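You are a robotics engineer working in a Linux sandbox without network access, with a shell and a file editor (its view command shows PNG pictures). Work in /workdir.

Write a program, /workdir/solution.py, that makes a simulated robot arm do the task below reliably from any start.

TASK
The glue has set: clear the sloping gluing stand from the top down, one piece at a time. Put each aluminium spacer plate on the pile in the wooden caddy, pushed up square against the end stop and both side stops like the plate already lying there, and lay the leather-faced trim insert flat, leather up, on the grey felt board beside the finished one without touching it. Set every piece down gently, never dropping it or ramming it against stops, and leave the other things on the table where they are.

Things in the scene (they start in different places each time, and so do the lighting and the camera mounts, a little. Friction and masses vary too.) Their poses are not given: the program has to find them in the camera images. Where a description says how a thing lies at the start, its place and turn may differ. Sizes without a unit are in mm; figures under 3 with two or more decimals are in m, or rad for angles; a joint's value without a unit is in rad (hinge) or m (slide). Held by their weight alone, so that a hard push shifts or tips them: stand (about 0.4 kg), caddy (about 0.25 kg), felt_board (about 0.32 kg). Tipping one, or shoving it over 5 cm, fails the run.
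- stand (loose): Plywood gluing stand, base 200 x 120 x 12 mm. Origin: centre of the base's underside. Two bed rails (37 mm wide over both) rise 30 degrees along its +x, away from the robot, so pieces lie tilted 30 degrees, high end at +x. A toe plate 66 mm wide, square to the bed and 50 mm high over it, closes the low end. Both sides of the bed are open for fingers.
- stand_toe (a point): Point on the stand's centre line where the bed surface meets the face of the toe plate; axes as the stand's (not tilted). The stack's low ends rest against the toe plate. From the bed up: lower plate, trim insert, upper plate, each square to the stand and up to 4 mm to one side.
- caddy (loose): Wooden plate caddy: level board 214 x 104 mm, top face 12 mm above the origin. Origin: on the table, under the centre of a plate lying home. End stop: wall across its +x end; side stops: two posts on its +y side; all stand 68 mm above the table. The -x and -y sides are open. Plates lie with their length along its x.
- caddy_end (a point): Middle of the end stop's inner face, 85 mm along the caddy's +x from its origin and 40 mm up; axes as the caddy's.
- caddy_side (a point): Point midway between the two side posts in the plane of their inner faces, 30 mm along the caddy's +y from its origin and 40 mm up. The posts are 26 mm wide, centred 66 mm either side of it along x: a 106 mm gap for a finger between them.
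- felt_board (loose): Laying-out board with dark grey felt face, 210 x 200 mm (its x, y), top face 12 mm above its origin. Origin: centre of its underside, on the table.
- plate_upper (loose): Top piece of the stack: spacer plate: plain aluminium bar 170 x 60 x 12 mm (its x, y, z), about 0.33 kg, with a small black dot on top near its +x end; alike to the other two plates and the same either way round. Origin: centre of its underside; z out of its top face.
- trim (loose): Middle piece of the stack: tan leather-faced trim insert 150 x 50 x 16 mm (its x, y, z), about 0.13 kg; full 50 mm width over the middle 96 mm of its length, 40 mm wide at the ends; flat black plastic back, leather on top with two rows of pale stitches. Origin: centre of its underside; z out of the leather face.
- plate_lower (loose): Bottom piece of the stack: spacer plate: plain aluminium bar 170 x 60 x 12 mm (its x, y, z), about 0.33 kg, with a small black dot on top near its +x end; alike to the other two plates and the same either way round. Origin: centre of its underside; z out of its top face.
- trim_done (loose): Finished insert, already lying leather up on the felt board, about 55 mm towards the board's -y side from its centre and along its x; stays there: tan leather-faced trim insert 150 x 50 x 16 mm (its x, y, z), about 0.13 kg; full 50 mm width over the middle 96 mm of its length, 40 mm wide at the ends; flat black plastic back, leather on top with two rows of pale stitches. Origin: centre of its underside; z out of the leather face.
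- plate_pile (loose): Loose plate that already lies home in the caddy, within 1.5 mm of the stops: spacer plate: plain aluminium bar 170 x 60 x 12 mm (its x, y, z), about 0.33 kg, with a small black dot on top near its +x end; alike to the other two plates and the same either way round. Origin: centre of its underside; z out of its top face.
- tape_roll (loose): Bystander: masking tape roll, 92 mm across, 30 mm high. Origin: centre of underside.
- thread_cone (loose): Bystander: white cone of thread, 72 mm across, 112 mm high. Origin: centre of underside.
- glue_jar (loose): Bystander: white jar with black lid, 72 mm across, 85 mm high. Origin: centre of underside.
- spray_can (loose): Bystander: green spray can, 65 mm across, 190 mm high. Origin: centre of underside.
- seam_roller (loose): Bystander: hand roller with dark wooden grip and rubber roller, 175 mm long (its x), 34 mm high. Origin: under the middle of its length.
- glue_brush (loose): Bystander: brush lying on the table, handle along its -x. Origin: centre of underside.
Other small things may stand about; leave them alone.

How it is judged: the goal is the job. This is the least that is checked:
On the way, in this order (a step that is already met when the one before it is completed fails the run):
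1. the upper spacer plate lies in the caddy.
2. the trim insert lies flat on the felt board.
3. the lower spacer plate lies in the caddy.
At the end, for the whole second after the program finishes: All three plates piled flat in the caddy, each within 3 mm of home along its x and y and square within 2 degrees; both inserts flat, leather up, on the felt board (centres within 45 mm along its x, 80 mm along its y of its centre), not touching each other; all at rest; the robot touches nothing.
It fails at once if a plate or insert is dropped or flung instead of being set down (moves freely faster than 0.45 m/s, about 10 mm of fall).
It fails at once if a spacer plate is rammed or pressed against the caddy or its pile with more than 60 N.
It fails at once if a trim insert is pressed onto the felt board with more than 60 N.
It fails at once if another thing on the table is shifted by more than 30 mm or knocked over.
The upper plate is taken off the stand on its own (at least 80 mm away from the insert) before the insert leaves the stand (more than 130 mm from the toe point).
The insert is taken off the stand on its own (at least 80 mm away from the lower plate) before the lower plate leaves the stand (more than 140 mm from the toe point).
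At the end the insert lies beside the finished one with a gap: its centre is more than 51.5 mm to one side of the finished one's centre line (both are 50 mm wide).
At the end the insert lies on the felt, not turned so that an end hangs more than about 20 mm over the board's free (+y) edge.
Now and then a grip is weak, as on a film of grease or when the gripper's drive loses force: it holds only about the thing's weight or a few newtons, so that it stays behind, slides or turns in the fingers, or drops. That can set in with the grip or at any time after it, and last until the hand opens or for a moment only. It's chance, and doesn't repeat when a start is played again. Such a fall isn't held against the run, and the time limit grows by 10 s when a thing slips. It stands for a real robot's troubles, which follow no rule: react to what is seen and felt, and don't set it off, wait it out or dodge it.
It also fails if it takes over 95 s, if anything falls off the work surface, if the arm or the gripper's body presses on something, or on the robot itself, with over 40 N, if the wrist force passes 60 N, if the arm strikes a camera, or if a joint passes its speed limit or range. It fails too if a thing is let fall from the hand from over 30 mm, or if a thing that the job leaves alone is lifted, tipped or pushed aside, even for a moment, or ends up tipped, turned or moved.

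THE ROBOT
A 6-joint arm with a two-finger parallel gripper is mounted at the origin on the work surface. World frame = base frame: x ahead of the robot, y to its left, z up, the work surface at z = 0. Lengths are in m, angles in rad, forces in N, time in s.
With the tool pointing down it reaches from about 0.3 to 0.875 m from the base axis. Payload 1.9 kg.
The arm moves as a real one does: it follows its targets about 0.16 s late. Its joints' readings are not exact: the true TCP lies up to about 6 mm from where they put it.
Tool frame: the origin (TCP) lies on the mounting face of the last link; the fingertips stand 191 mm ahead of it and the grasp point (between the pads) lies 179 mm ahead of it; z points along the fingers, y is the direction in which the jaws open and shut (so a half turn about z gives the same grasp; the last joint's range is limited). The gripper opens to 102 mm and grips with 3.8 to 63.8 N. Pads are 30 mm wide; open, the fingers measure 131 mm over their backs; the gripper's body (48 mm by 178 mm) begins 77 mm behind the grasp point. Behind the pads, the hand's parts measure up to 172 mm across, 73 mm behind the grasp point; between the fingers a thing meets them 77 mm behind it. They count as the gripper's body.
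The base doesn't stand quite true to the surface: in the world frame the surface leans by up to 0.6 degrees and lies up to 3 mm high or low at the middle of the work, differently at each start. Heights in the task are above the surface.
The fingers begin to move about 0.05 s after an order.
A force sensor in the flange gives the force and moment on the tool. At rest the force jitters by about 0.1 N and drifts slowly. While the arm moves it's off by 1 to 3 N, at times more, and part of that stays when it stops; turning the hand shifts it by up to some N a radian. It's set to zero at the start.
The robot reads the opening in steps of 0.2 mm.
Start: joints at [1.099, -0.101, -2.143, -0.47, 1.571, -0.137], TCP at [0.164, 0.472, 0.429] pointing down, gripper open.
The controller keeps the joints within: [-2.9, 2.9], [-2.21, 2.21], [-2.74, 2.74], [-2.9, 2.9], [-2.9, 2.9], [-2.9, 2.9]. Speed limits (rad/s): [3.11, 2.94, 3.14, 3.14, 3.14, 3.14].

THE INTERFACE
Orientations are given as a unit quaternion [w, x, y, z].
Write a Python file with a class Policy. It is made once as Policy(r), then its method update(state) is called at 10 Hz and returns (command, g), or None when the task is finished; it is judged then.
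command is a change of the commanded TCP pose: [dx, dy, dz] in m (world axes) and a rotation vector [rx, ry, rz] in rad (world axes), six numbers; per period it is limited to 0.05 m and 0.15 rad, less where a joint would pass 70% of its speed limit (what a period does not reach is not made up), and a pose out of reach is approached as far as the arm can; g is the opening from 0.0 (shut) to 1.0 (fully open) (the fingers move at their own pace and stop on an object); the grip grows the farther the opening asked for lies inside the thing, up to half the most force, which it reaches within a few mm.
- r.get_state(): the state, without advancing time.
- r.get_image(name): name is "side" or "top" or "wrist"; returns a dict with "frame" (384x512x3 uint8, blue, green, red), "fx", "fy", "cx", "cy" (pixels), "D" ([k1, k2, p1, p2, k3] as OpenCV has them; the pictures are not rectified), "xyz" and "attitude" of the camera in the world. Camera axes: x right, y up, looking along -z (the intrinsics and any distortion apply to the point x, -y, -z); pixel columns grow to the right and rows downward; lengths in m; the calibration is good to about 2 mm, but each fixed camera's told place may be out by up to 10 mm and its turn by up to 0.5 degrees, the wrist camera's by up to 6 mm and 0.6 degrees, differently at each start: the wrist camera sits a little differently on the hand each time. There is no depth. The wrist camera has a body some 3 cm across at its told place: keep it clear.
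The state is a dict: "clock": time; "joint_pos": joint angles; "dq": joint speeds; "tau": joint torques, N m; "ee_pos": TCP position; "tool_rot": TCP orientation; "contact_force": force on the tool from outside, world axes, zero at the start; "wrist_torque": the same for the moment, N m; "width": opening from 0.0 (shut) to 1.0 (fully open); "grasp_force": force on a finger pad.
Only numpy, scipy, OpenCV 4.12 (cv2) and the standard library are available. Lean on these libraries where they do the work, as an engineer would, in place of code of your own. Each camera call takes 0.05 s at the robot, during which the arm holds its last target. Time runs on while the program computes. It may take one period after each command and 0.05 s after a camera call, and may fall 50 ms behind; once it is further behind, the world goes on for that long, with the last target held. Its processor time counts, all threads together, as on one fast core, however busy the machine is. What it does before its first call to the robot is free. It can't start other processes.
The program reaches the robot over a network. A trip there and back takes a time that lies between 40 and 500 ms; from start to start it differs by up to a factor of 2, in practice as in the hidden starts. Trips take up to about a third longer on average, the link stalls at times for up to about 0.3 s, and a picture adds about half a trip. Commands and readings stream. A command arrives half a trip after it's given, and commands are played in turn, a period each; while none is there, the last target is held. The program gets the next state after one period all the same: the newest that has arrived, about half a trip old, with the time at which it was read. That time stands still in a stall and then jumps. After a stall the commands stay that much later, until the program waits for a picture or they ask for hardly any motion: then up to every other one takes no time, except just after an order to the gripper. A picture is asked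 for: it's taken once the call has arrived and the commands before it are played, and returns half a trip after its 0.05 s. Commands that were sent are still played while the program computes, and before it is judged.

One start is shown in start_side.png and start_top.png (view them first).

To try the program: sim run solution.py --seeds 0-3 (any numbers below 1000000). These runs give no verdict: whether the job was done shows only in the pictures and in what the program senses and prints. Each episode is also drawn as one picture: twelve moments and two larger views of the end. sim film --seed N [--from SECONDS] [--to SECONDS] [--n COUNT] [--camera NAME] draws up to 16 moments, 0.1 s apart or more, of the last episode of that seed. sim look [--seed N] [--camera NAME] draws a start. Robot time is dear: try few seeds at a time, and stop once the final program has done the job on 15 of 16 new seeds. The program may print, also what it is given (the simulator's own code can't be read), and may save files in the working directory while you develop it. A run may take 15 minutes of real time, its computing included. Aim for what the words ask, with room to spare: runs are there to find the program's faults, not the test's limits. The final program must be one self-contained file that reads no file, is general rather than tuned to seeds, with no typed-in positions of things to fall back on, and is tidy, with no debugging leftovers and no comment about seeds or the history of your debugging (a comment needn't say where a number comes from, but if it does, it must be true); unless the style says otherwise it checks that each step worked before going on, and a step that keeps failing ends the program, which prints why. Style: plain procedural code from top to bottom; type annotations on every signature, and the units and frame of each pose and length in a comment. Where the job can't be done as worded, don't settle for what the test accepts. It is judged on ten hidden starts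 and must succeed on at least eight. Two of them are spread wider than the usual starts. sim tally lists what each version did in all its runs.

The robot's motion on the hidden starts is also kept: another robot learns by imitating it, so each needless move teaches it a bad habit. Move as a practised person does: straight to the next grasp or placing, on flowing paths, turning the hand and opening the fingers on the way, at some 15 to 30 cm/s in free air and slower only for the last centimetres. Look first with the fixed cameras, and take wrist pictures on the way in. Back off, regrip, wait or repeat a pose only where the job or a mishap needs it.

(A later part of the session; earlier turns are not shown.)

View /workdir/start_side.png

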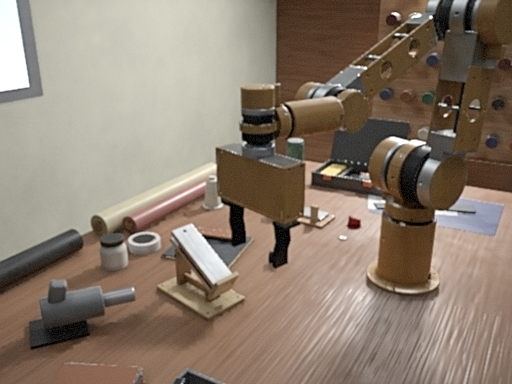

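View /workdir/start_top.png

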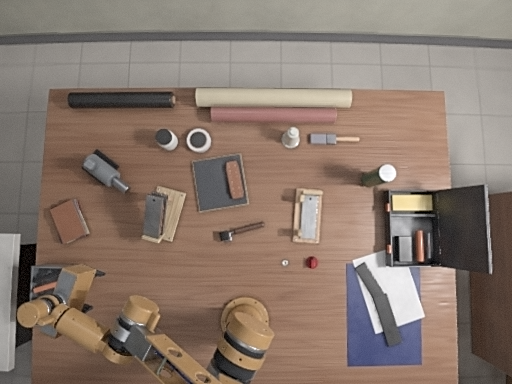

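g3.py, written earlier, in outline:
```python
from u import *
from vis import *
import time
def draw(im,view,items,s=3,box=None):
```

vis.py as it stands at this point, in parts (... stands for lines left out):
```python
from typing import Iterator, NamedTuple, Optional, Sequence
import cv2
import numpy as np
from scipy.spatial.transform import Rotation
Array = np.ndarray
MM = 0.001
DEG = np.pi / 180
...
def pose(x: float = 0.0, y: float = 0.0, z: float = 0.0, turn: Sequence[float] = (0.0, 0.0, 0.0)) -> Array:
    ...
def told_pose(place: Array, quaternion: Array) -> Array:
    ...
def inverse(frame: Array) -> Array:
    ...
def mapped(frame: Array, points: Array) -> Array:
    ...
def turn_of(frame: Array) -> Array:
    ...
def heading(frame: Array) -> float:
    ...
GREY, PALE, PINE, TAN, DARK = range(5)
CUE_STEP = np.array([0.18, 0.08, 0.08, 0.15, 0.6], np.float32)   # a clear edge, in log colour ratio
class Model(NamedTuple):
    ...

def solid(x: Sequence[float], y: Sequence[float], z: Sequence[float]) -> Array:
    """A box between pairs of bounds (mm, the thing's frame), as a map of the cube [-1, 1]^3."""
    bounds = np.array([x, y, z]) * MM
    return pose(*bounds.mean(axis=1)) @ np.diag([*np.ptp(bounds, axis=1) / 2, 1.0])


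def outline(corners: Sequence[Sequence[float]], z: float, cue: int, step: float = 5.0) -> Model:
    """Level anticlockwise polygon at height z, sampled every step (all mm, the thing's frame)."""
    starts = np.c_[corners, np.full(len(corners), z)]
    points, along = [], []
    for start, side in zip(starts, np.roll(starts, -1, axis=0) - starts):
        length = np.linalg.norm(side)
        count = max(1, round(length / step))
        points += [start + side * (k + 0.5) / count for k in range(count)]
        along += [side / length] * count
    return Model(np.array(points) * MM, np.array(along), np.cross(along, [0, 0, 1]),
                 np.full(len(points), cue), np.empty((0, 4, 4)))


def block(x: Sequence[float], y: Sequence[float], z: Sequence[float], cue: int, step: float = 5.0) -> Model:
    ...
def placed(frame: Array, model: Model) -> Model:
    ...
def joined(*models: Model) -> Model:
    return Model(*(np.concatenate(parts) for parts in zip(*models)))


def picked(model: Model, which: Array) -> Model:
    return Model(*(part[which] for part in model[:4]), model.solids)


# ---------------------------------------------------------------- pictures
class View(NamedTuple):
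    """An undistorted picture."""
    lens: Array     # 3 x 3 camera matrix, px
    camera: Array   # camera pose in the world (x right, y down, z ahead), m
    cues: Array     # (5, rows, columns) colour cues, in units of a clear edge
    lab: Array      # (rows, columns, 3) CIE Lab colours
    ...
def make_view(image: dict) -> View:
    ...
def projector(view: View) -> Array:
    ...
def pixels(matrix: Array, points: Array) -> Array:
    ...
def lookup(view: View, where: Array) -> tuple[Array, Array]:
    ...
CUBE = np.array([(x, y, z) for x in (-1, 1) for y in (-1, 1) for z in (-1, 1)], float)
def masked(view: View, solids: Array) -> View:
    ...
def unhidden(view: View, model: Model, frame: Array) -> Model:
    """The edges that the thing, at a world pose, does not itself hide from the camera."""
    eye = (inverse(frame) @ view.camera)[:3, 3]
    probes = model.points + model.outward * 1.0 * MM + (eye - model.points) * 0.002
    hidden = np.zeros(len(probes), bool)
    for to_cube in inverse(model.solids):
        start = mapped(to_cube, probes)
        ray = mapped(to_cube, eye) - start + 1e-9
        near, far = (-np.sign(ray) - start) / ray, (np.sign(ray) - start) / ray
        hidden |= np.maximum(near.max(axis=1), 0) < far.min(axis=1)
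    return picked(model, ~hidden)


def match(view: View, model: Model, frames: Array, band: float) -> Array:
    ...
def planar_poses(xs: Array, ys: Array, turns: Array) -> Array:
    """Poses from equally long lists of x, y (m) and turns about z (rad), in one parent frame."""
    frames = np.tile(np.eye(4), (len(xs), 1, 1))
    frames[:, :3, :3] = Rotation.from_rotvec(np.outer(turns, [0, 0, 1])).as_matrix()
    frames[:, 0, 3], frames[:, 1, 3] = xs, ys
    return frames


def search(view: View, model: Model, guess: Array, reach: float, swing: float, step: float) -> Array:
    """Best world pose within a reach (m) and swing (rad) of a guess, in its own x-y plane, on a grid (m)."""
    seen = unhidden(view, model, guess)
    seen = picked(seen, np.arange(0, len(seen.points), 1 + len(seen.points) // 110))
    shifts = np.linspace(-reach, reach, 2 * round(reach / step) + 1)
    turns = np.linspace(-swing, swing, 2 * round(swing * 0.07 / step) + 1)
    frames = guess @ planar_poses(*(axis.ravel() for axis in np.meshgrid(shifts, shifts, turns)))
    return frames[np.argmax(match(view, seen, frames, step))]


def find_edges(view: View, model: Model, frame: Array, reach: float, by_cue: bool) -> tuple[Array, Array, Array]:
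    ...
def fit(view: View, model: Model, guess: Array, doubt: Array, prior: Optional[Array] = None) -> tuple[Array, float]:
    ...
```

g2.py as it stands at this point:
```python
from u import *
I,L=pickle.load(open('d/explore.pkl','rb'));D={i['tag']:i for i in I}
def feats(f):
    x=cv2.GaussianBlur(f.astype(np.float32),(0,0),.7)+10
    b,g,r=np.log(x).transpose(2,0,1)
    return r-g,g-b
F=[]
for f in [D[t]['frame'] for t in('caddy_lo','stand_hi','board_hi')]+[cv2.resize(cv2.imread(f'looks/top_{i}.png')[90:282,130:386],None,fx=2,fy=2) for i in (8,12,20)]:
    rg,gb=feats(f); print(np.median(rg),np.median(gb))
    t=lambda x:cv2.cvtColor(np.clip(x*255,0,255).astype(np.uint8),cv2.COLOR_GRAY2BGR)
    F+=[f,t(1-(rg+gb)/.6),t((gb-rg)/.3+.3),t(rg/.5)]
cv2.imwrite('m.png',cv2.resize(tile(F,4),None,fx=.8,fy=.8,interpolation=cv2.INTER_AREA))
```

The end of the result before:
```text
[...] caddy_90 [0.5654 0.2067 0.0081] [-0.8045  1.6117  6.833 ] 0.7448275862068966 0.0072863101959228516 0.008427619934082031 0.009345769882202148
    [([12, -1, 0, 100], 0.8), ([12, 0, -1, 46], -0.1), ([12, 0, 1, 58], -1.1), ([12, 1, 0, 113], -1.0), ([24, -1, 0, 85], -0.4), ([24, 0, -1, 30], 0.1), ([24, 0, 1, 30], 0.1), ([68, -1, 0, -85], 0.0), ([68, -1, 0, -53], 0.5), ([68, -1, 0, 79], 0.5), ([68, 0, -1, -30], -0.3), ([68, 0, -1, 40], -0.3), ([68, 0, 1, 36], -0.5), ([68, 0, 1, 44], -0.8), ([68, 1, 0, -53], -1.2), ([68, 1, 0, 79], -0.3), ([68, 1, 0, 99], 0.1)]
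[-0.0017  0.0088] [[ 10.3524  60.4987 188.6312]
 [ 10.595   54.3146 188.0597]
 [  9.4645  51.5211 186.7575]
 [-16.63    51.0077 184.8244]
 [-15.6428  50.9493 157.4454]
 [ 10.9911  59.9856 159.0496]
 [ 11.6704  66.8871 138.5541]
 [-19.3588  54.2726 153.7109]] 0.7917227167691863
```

```bash
cd /workdir; python3 - <<'E'
s=open('vis.py').read()
s=s.replace('''    hidden = np.zeros(len(probes), bool)
''','''    # Wood and leather look alike on top and side, so their edges count only where the side is turned away.
    sight = eye - model.points
    hidden = np.isin(model.cues, (PALE, PINE, TAN)) & (np.sum(sight * model.outward, axis=1) > 0.02 * np.linalg.norm(sight, axis=1))
''')
s=s.replace('''def outline(corners: Sequence[Sequence[float]], z: float, cue: int, step: float = 5.0) -> Model:
    """Level anticlockwise polygon at height z, sampled every step (all mm, the thing's frame)."""
    starts = np.c_[corners, np.full(len(corners), z)]
    points, along = [], []
    for start, side in zip(starts, np.roll(starts, -1, axis=0) - starts):
''','''def edge_chain(corners: Array, facing: Sequence[float], cue: int, step: float) -> Model:
    """Edges through corners, anticlockwise about the facing direction, sampled every step (mm, the thing's frame)."""
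    points, along = [], []
    for start, side in zip(corners, np.diff(corners, axis=0)):
''')
s=s.replace('''    return Model(np.array(points) * MM, np.array(along), np.cross(along, [0, 0, 1]),
                 np.full(len(points), cue), np.empty((0, 4, 4)))
''','''    outward = np.cross(along, facing)
    return Model(np.array(points) * MM, np.array(along), outward / np.linalg.norm(outward, axis=1, keepdims=True),
                 np.full(len(points), cue), np.empty((0, 4, 4)))


def outline(corners: Sequence[Sequence[float]], z: float, cue: int, step: float = 5.0) -> Model:
    """Level anticlockwise polygon at height z, sampled every step (all mm, the thing's frame)."""
    return edge_chain(np.array([(x, y, z) for x, y in (*corners, corners[0])], float), (0, 0, 1), cue, step)
''')
s=s.replace('''# ---------------------------------------------------------------- pictures''','''# Sizes below are in mm, each in its thing's own frame.
DOT = outline([(72 + 5 * np.cos(a), 5 * np.sin(a)) for a in np.arange(12) * 30 * DEG], 12, DARK)
BARE_PLATE = block((-85, 85), (-30, 30), (0, 12), GREY, 4)
PLATE = joined(BARE_PLATE, DOT)
TRIM = outline([(75, -20), (75, 20), (48, 25), (-48, 25), (-75, 20), (-75, -20), (-48, -25), (48, -25)], 14.5, TAN, 4)
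TRIM = TRIM._replace(solids=solid((-75, 75), (-20, 20), (0, 14.5))[None])
CADDY = joined(block((-100.5, 112.5), (-46, 58), (0, 12), PALE), block((85, 99), (-40, 36), (12, 68), PINE, 3),
               block((53, 79), (30, 44), (12, 68), PINE, 3), block((-79, -53), (30, 44), (12, 68), PINE, 3))
FELT = block((-103, 103), (-98, 98), (0, 12), GREY, 8)
BED = pose(-0.0728, 0, 0.0512, (0, -30 * DEG, 0))   # stand frame, m: at the toe point, x up the slope
STAND = joined(block((-100, 100), (-60, 60), (0, 12), PALE), placed(BED, block((-10, 0), (-33, 33), (-20, 50), PINE, 3)))

# Where the pieces lie, m.
UPPER_ON_STAND = BED @ pose(0.085, 0, 0.028)   # stand frame
TRIM_ON_STAND = BED @ pose(0.075, 0, 0.012)    # stand frame
LOWER_ON_STAND = BED @ pose(0.085, 0, 0)       # stand frame
FINISHED_ON_FELT = pose(0, -0.055, 0.012)      # felt board frame


def finger_outline(opening: float) -> Model:
    """Both fingers as the wrist camera sees them at an opening (m), in the tool frame."""
    # Corners in mm: across the pad, outwards from the pad's face, along the finger.
    back = np.array([(15, 15.9, 141.2), (15, 9, 161.6), (15, 9, 191), (15, 3, 191)])
    pad = np.array([(13.5, 0.3, 189.3), (-12.3, 0, 187.4), (-11.3, 0, 160)])
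    parts = []
    for side in (1, -1):
        for chain in (back, pad):
            corners = (chain + (0, opening / MM / 2, 0)) * (1, side, 1)
            parts.append(edge_chain(corners[::side], np.array([84, -12, 19]) - corners.mean(axis=0), DARK, 1.5))
    return joined(*parts)


def hand_solids(opening: float) -> Array:
    """Boxes around the fingers and the gripper's body at an opening (m), in the tool frame."""
    pad = opening / MM / 2
    boxes = [solid((-24, 25), (-89, 89), (60, 103))]
    for near, far, z in ((0, 9, (160, 191)), (3, 16, (108, 161)), (3, 45, (100, 116))):
        boxes += [solid((-15, 15), (side * (pad + near), side * (pad + far)), z) for side in (1, -1)]
    return np.array(boxes)


# ---------------------------------------------------------------- pictures''')
s+='''

def survey(view: View) -> tuple[Array, Array, Array, float]:
    """World poses of stand, caddy and felt board in the top camera's picture, and the worst of their matches."""
    layouts = ((joined(STAND, placed(UPPER_ON_STAND, BARE_PLATE)), mapped(UPPER_ON_STAND, np.array([0, 0, 0.012]))),
               (joined(CADDY, placed(pose(z=0.012), BARE_PLATE)), np.array([0, 0, 0.024])),
               (joined(FELT, placed(FINISHED_ON_FELT, TRIM)), np.array([0, 0.01, 0.012])))
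    # Each shows a grey face at its middle (m, own frame): only places in reach that look grey there are tried.
    xs, ys = (axis.ravel() for axis in np.meshgrid(np.arange(0.28, 0.86, 0.012), np.arange(-0.66, 0.66, 0.012)))
    greyness = cv2.erode(view.cues[GREY], np.ones((7, 7), np.uint8))
    table = np.median(view.cues[GREY][lookup(view, pixels(projector(view), np.c_[xs, ys, 0 * xs]))])
    turns = np.arange(-48, 49, 8) * DEG
    choices = []
    for model, middle in layouts:
        grey = np.flatnonzero(greyness[lookup(view, pixels(projector(view), np.c_[xs, ys, 0 * xs] + middle))] > 0.7 * table)
        frames = planar_poses(np.repeat(xs[grey], len(turns)), np.repeat(ys[grey], len(turns)), np.tile(turns, len(grey)))
        scores = match(view, picked(model, np.arange(0, len(model.points), len(model.points) // 40)), frames, 0.012)
        found = []
        for _ in range(3):
            best = frames[np.argmax(scores)]
            scores[np.linalg.norm(frames[:, :2, 3] - best[:2, 3], axis=1) < 0.08] = -1
            best = search(view, model, best, 0.012, 7 * DEG, 0.003, 0.007)
            found.append((float(match(view, unhidden(view, model, best), best[None], 0.007)[0]), best))
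        choices.append(found)
    apart = [trio for trio in itertools.product(*choices)
             if all(np.linalg.norm(a[1][:2, 3] - b[1][:2, 3]) > 0.1 for a, b in itertools.combinations(trio, 2))]
    scores, frames = zip(*max(apart, key=lambda trio: sum(score for score, _ in trio)))
    global DBG; DBG=[[round(s,2) for s,_ in c] for c in choices],scores
    return *frames, min(scores)
'''
s=s.replace('step: float) -> Array:\n    """Best world','step: float, band: float) -> Array:\n    """Best world').replace('match(view, seen, frames, step)','match(view, seen, frames, band)')
open('vis.py','w').write('import itertools\n'+s)
E
cat > g5.py <<'E'
from g3 import *
import vis
F=[]
for i in range(40):
    im=dict(D['top']);im['frame']=cv2.imread(f'looks/top_{i}.png');t=time.time();v=make_view(im);s,c,b,q=survey(v);print(i,round(time.time()-t,2),vis.DBG[0],np.round(vis.DBG[1],2))
    F.append(draw(im,v,[(joined(STAND,placed(UPPER_ON_STAND,BARE_PLATE)),s),(joined(CADDY,placed(pose(z=.012),BARE_PLATE)),c),(joined(FELT,placed(FINISHED_ON_FELT,TRIM)),b)],2,(110,125,380,250)))
cv2.imwrite('m.png',tile(F[:32],4))
F=[]
im=D['start'];tool=told_pose(im['st']['ee_pos'],im['st']['tool_rot'])
for i in range(20):
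    im=dict(D['start']);im['frame']=cv2.imread(f'looks/wrist_{i}.png');v=make_view(im);M=finger_outline(.102)
    g=search(v,M,tool,.012,0,.001,.0015);T,q=fit(v,M,g@pose(z=.185),np.array([.005,.005,.005,1e-4,1e-4,.01]),None) if 0 else fit(v,placed(pose(z=-.185),M),g@pose(z=.185),np.array([.005,.005,.005,1e-4,1e-4,.01]))
    T=T@pose(z=-.185);E=inverse(tool)@T;print(i,E[:3,3]*1e3,turn_of(E)/DEG,q);F.append(draw(im,masked(v,T@hand_solids(.102)) if i%4==0 else v,[(M,T)],2,(100,200,460,345)))
cv2.imwrite('m2.png',tile(F[:12],2))
E
python3 g5.py
```

View /workdir/m.png

View /workdir/m2.png

```text
0 0.2 [[0.73, 0.56, 0.58], [0.73, 0.53, 0.41], [0.74, 0.28, 0.3]] [0.73 0.73 0.74]
1 0.11 [[0.79, 0.61, 0.7], [0.73, 0.4, 0.5], [0.8, 0.32, 0.31]] [0.79 0.73 0.8 ]
2 0.09 [[0.75, 0.49, 0.61], [0.7, 0.51, 0.34], [0.64, 0.27, 0.3]] [0.75 0.7  0.64]
3 0.09 [[0.71, 0.55, 0.65], [0.64, 0.26, 0.35], [0.67, 0.21, 0.28]] [0.71 0.64 0.67]
4 0.09 [[0.68, 0.55, 0.53], [0.71, 0.37, 0.38], [0.68, 0.25, 0.44]] [0.68 0.71 0.68]
5 0.1 [[0.75, 0.62, 0.36], [0.66, 0.58, 0.36], [0.76, 0.29, 0.26]] [0.75 0.66 0.76]
6 0.09 [[0.64, 0.5, 0.41], [0.64, 0.52, 0.29], [0.69, 0.27, 0.28]] [0.64 0.64 0.69]
7 0.08 [[0.69, 0.54, 0.62], [0.73, 0.55, 0.36], [0.68, 0.23, 0.25]] [0.69 0.73 0.68]
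8 0.09 [[0.68, 0.57, 0.43], [0.73, 0.48, 0.41], [0.77, 0.32, 0.25]] [0.68 0.73 0.77]
9 0.11 [[0.67, 0.57, 0.5], [0.71, 0.57, 0.35], [0.75, 0.3, 0.27]] [0.67 0.71 0.75]
10 0.09 [[0.63, 0.56, 0.56], [0.75, 0.45, 0.36], [0.65, 0.33, 0.27]] [0.63 0.75 0.65]
11 0.12 [[0.71, 0.71, 0.51], [0.67, 0.45, 0.35], [0.82, 0.25, 0.32]] [0.71 0.67 0.82]
12 0.09 [[0.7, 0.57, 0.55], [0.73, 0.44, 0.42], [0.72, 0.3, 0.27]] [0.7  0.73 0.72]
13 0.09 [[0.75, 0.49, 0.58], [0.63, 0.53, 0.32], [0.55, 0.27, 0.18]] [0.75 0.63 0.55]
14 0.09 [[0.76, 0.53, 0.64], [0.69, 0.36, 0.47], [0.69, 0.3, 0.3]] [0.76 0.69 0.69]
15 0.08 [[0.57, 0.63, 0.49], [0.63, 0.33, 0.31], [0.56, 0.31, 0.26]] [0.57 0.63 0.56]
16 0.11 [[0.79, 0.56, 0.51], [0.74, 0.52, 0.42], [0.78, 0.29, 0.28]] [0.79 0.74 0.78]
17 0.12 [[0.68, 0.38, 0.64], [0.65, 0.53, 0.3], [0.68, 0.3, 0.28]] [0.68 0.65 0.68]
18 0.09 [[0.72, 0.67, 0.48], [0.63, 0.35, 0.3], [0.77, 0.33, 0.39]] [0.72 0.63 0.77]
19 0.09 [[0.68, 0.51, 0.68], [0.71, 0.33, 0.36], [0.67, 0.31, 0.36]] [0.68 0.71 0.67]
20 0.1 [[0.74, 0.5, 0.6], [0.59, 0.54, 0.37], [0.74, 0.32, 0.27]] [0.74 0.59 0.74]
21 0.11 [[0.62, 0.55, 0.35], [0.69, 0.49, 0.36], [0.63, 0.31, 0.24]] [0.62 0.69 0.63]
22 0.1 [[0.75, 0.58, 0.5], [0.74, 0.63, 0.39], [0.67, 0.31, 0.29]] [0.75 0.74 0.67]
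23 0.12 [[0.65, 0.49, 0.55], [0.7, 0.53, 0.4], [0.68, 0.22, 0.28]] [0.65 0.7  0.68]
24 0.1 [[0.74, 0.48, 0.56], [0.67, 0.41, 0.37], [0.61, 0.31, 0.41]] [0.74 0.67 0.61]
25 0.09 [[0.71, 0.46, 0.53], [0.65, 0.52, 0.32], [0.64, 0.34, 0.19]] [0.71 0.65 0.64]
26 0.09 [[0.65, 0.51, 0.45], [0.57, 0.35, 0.25], [0.72, 0.33, 0.25]] [0.65 0.57 0.72]
27 0.09 [[0.7, 0.51, 0.61], [0.74, 0.47, 0.4], [0.65, 0.29, 0.37]] [0.7  0.74 0.65]
28 0.08 [[0.72, 0.62, 0.49], [0.68, 0.58, 0.39], [0.82, 0.29, 0.27]] [0.72 0.68 0.82]
29 0.1 [[0.7, 0.49, 0.51], [0.65, 0.44, 0.34], [0.55, 0.31, 0.28]] [0.7  0.65 0.55]
30 0.1 [[0.77, 0.6, 0.5], [0.75, 0.58, 0.42], [0.69, 0.34, 0.26]] [0.77 0.75 0.69]
31 0.09 [[0.76, 0.54, 0.57], [0.68, 0.54, 0.38], [0.58, 0.27, 0.28]] [0.76 0.68 0.58]
32 0.1 [[0.69, 0.65, 0.48], [0.67, 0.49, 0.37], [0.8, 0.28, 0.35]] [0.69 0.67 0.8 ]
33 0.08 [[0.71, 0.61, 0.47], [0.75, 0.5, 0.39], [0.7, 0.27, 0.35]] [0.71 0.75 0.7 ]
34 0.08 [[0.74, 0.7, 0.45], [0.67, 0.56, 0.37], [0.66, 0.38, 0.13]] [0.74 0.67 0.66]
35 0.08 [[0.74, 0.55, 0.41], [0.67, 0.56, 0.36], [0.65, 0.27, 0.25]] [0.74 0.67 0.65]
36 0.1 [[0.73, 0.48, 0.54], [0.71, 0.56, 0.43], [0.7, 0.32, 0.21]] [0.73 0.71 0.7 ]
37 0.09 [[0.66, 0.45, 0.56], [0.65, 0.48, 0.35], [0.58, 0.36, 0.31]] [0.66 0.65 0.58]
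38 0.1 [[0.77, 0.52, 0.66], [0.72, 0.52, 0.4], [0.72, 0.35, 0.28]] [0.77 0.72 0.72]
39 0.1 [[0.7, 0.7, 0.49], [0.71, 0.42, 0.41], [0.63, 0.31, 0.31]] [0.7  0.71 0.63]
0 [-3.7676  2.4788 -2.3448] [ 0.     -0.     -0.1155] 0.8835616438356164
1 [-2.7093 -3.2135 -1.7825] [ 0.   -0.   -0.15] 0.863013698630137
2 [-4.8182  1.9441 -0.5615] [-0.0001 -0.0001  0.7983] 0.8287671232876712
3 [-0.2154  0.9225 -3.1311] [ 0.     -0.0001  0.2173] 0.8287671232876712
4 [0.5848 0.8941 3.8962] [ 0.     -0.0001 -0.0774] 0.8356164383561644
5 [3.6008 2.3717 1.7813] [-0.     -0.0001  0.549 ] 0.8424657534246576
6 [-0.7322  2.6835 -4.9568] [ 0.     -0.0001  0.1018] 0.8493150684931506
7 [-0.6415 -0.5471 -2.1811] [-0.     -0.0001  0.1517] 0.8493150684931506
8 [-1.8715 -0.9269 -2.1934] [-0.0001 -0.0001  0.7631] 0.8356164383561644
9 [-0.2348  3.4455 -2.3109] [-0.      0.      0.3408] 0.8013698630136986
10 [-3.9981 -3.0951  2.1762] [ 0.     -0.0001 -0.078 ] 0.8561643835616438
11 [-5.0769  2.9143  0.515 ] [-0.0001 -0.0001  0.6969] 0.821917808219178
12 [ 1.4756  0.107  -4.317 ] [-0.    -0.    -0.009] 0.8356164383561644
13 [-0.343   4.1335 -3.6105] [-0.0001 -0.      0.561 ] 0.821917808219178
14 [-2.9926  2.1009 -1.5671] [ 0.     -0.0001  0.0708] 0.821917808219178
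15 [ 0.2811 -4.7316 -4.2468] [-0.     -0.      0.2938] 0.8493150684931506
16 [-3.4959 -0.032  -3.9779] [-0.     -0.0001  0.4418] 0.8082191780821918
17 [ 3.0963  0.1013 -4.5813] [-0.0001 -0.0001  0.8179] 0.815068493150685
18 [-3.8478  1.7507 -4.8979] [-0.     -0.0001  0.5754] 0.8356164383561644
19 [-1.9367 -2.218  -0.7834] [-0.0001  0.      0.716 ] 0.8356164383561644
```

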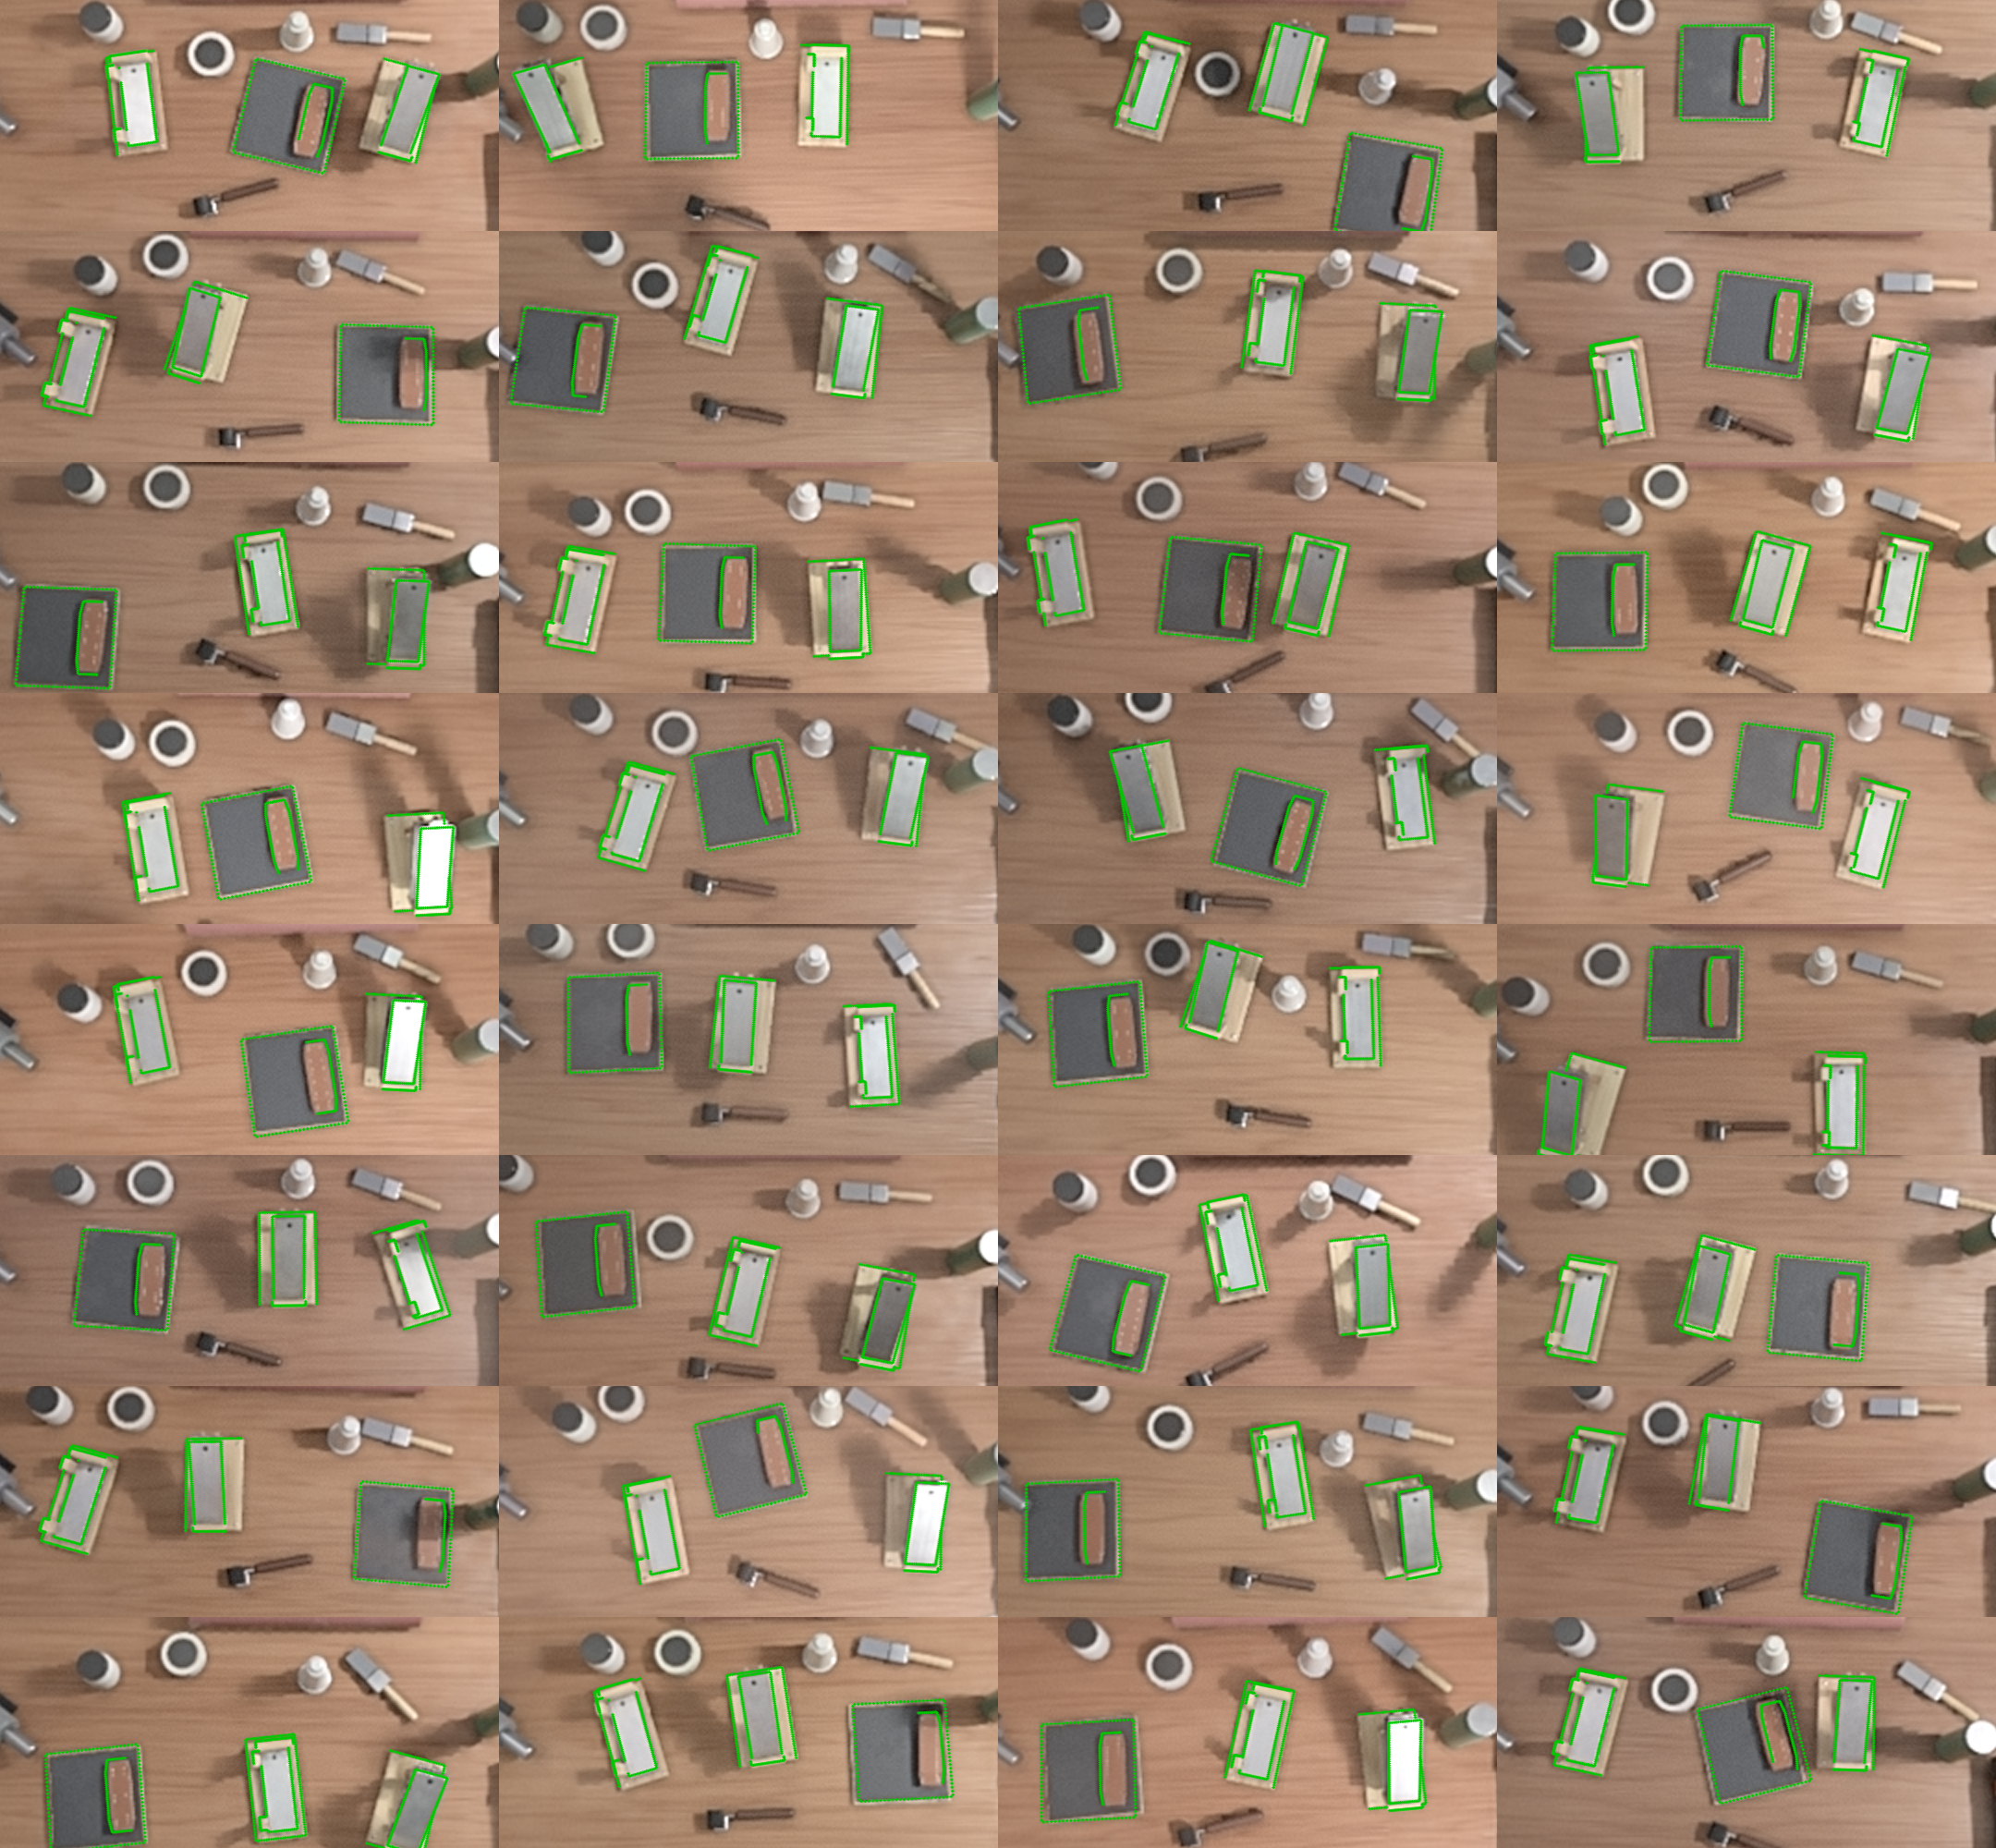

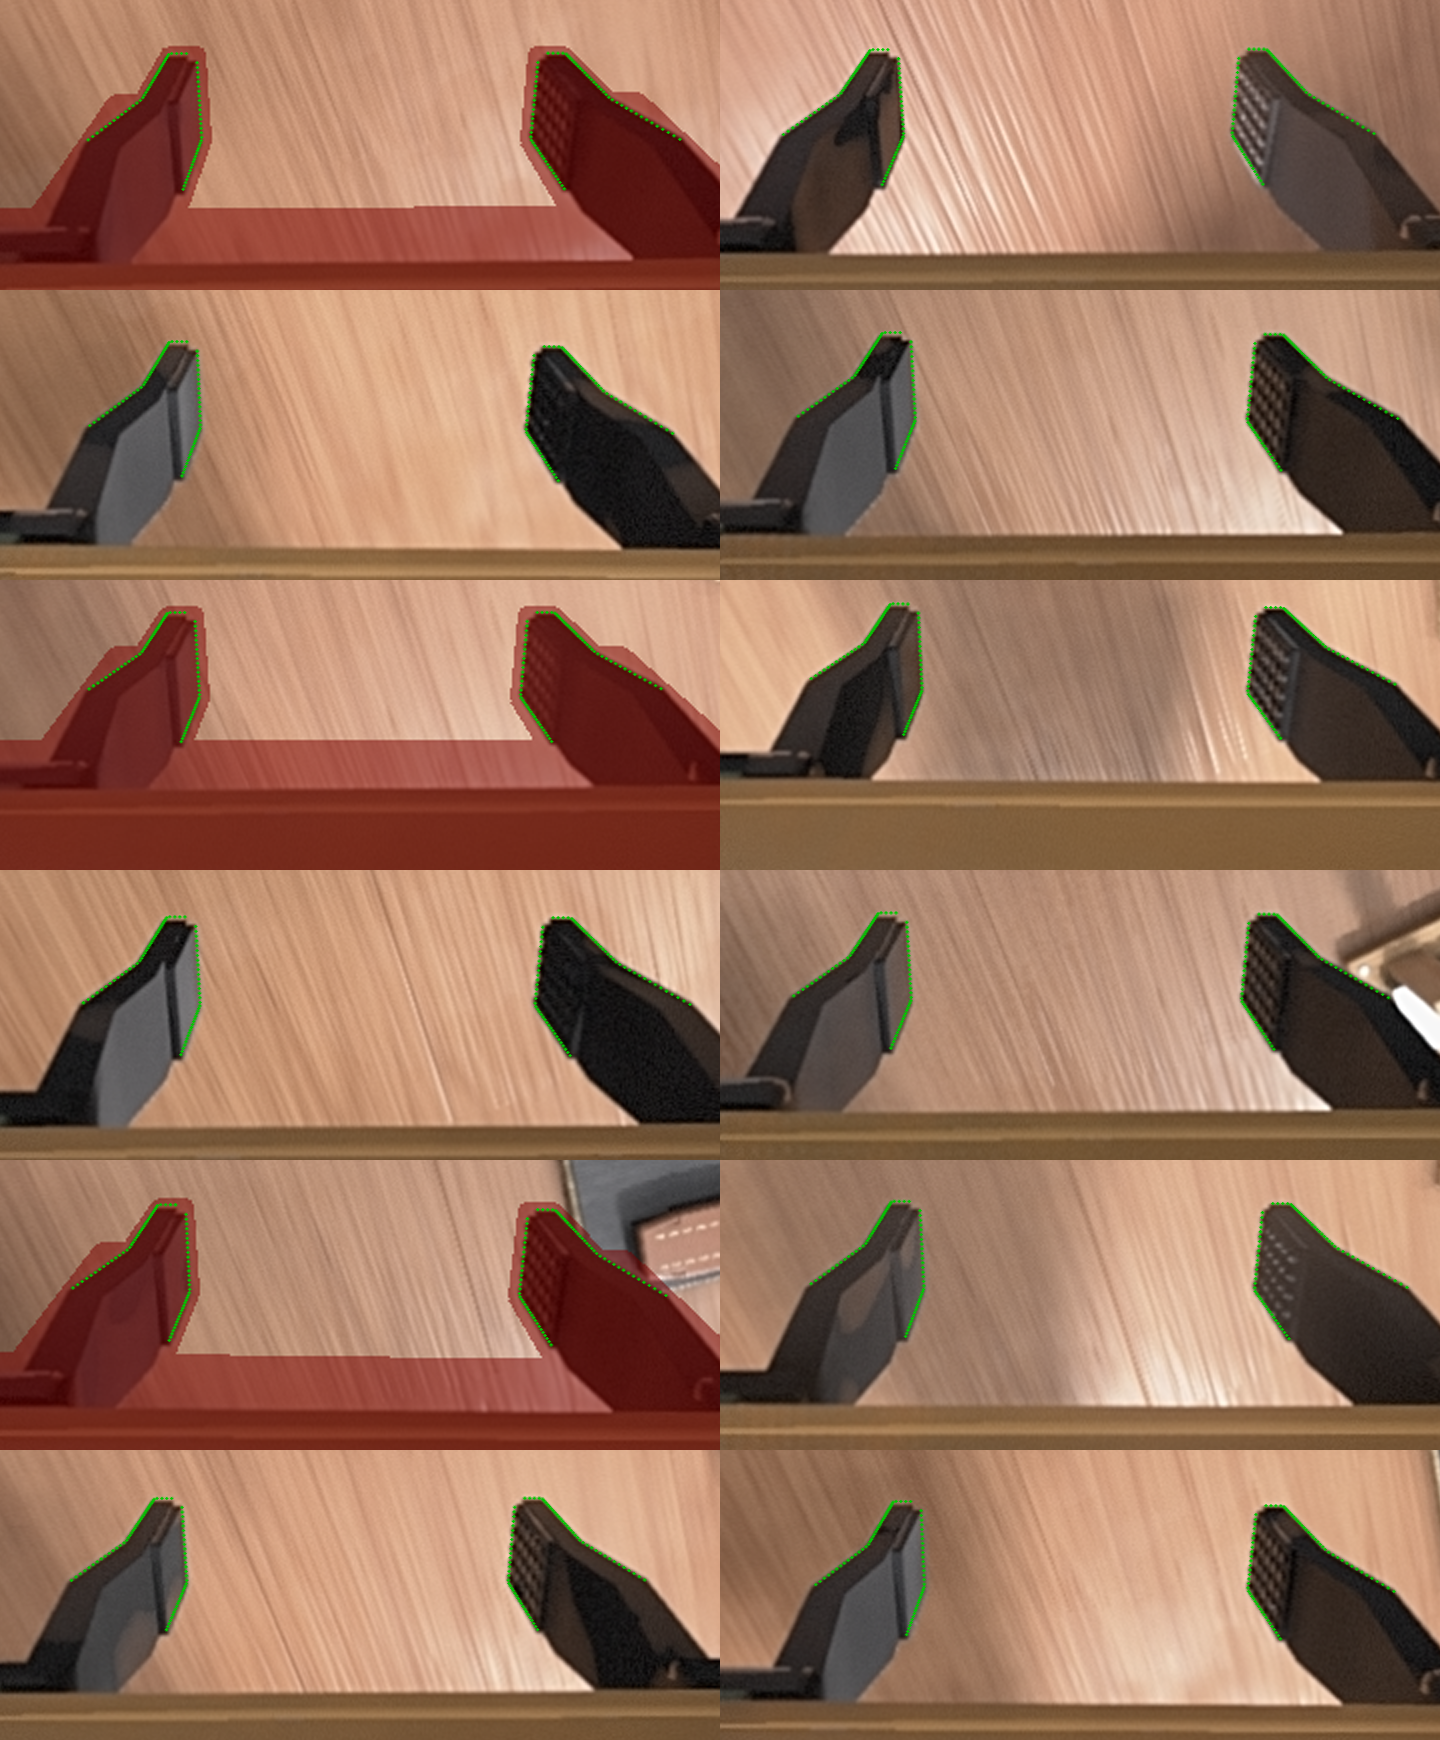

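```bash
cd /workdir; sed -i 's/solid((-24, 25), (-89, 89), (60, 103))/solid((-24, 24), (-89, 89), (60, 95))/' vis.py; for s in $(seq 40 119); do f=$(sim look --seed $s --camera top | cut -d' ' -f2); mv $f looks/top_$s.png; done
cat > g6.py <<'E'
from g3 import *
import vis
F=[];R=[]
for i in range(120):
    im=dict(D['top']);im['frame']=cv2.imread(f'looks/top_{i}.png');v=make_view(im);s,c,b,q=survey(v)
    xs,ys=(a.ravel() for a in np.meshgrid(np.arange(.35,.85,.004),np.arange(-.7,.5,.004)))
    G=cv2.GaussianBlur(np.clip(-v.lab[...,1]+3,-2,10),(0,0),1)
    sc=0
    for z in (.0,.03,.06,.09):
        for a in np.arange(6):
            sc=sc+G[lookup(v,pixels(projector(v),np.c_[xs+.02*np.cos(a),ys+.02*np.sin(a),0*xs+z]))]*(v.lab[...,0][lookup(v,pixels(projector(v),np.c_[xs,ys,0*xs+z]))]<60)
    k=np.argmax(sc);p=np.array([xs[k],ys[k],.15])
    out=[]
    for T in (s@pose(-.07),c,b@pose(0,.03)):
        l=mapped(inverse(T),p);out.append((np.hypot(max(abs(l[0])-.035,0),max(abs(l[1])-.089,0))-.0325,l))
    j=np.argmin([o[0] for o in out]);R.append((round(out[j][0]*1e3),i,j,out[j][1][:2],round(q,2),[*s[:2,3],heading(s),*c[:2,3],heading(c),*b[:2,3],heading(b)],vis.DBG))
    f=draw(im,v,[(joined(STAND,placed(UPPER_ON_STAND,BARE_PLATE)),s),(CADDY,c),(FELT,b),(outline([(32*np.cos(a),32*np.sin(a)) for a in np.arange(12)*30*DEG],0,DARK),pose(*p[:2]))],2,(110,125,430,260));cv2.putText(f,str(i),(5,20),0,.7,(255,255,255));F.append(f)
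R.sort(key=lambda r:r[0])
for r in R[:8]:print(r[:5])
A=np.array([r[5] for r in R]);print(A.min(0),A.max(0));Q=sorted(R,key=lambda r:r[4])[:4]
for r in Q:print(r[1],r[6])
cv2.imwrite('m.png',tile([F[r[1]] for r in R[:8]+Q],3))
E
python3 g6.py
```

View /workdir/m.png

```text
(-29, 59, np.int64(0), array([0.0382, 0.0169]), 0.64)
(25, 111, np.int64(0), array([ 0.0822, -0.1224]), 0.69)
(56, 98, np.int64(1), array([ 0.0952, -0.1539]), 0.72)
(59, 12, np.int64(0), array([ 0.1212, -0.1182]), 0.7)
(74, 13, np.int64(0), array([ 0.1282, -0.1413]), 0.55)
(87, 78, np.int64(1), array([ 0.0718, -0.2025]), 0.74)
(108, 91, np.int64(0), array([ 0.1692, -0.1298]), 0.66)
(115, 3, np.int64(1), array([ 0.0817, -0.2287]), 0.64)
[ 0.3764 -0.4118 -0.3607  0.403  -0.423  -0.32    0.388  -0.4092 -0.2793] [0.6555 0.3675 0.32   0.6429 0.408  0.2793 0.646  0.402  0.2385]
68 ([[0.67, 0.53, 0.46], [0.66, 0.34, 0.38], [0.49, 0.34, 0.21]], (0.6696498892401571, 0.6562700271606445, 0.494481576455606))
71 ([[0.61, 0.43, 0.55], [0.54, 0.46, 0.35], [0.64, 0.25, 0.29]], (0.6122232067726346, 0.5417510454927511, 0.6378915038289903))
13 ([[0.75, 0.49, 0.58], [0.63, 0.53, 0.32], [0.55, 0.27, 0.18]], (0.746823171551308, 0.6325838252969457, 0.5546836442844842))
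96 ([[0.7, 0.56, 0.45], [0.68, 0.42, 0.42], [0.55, 0.25, 0.28]], (0.6993757441719586, 0.6847170401310575, 0.5532714264302314))
```

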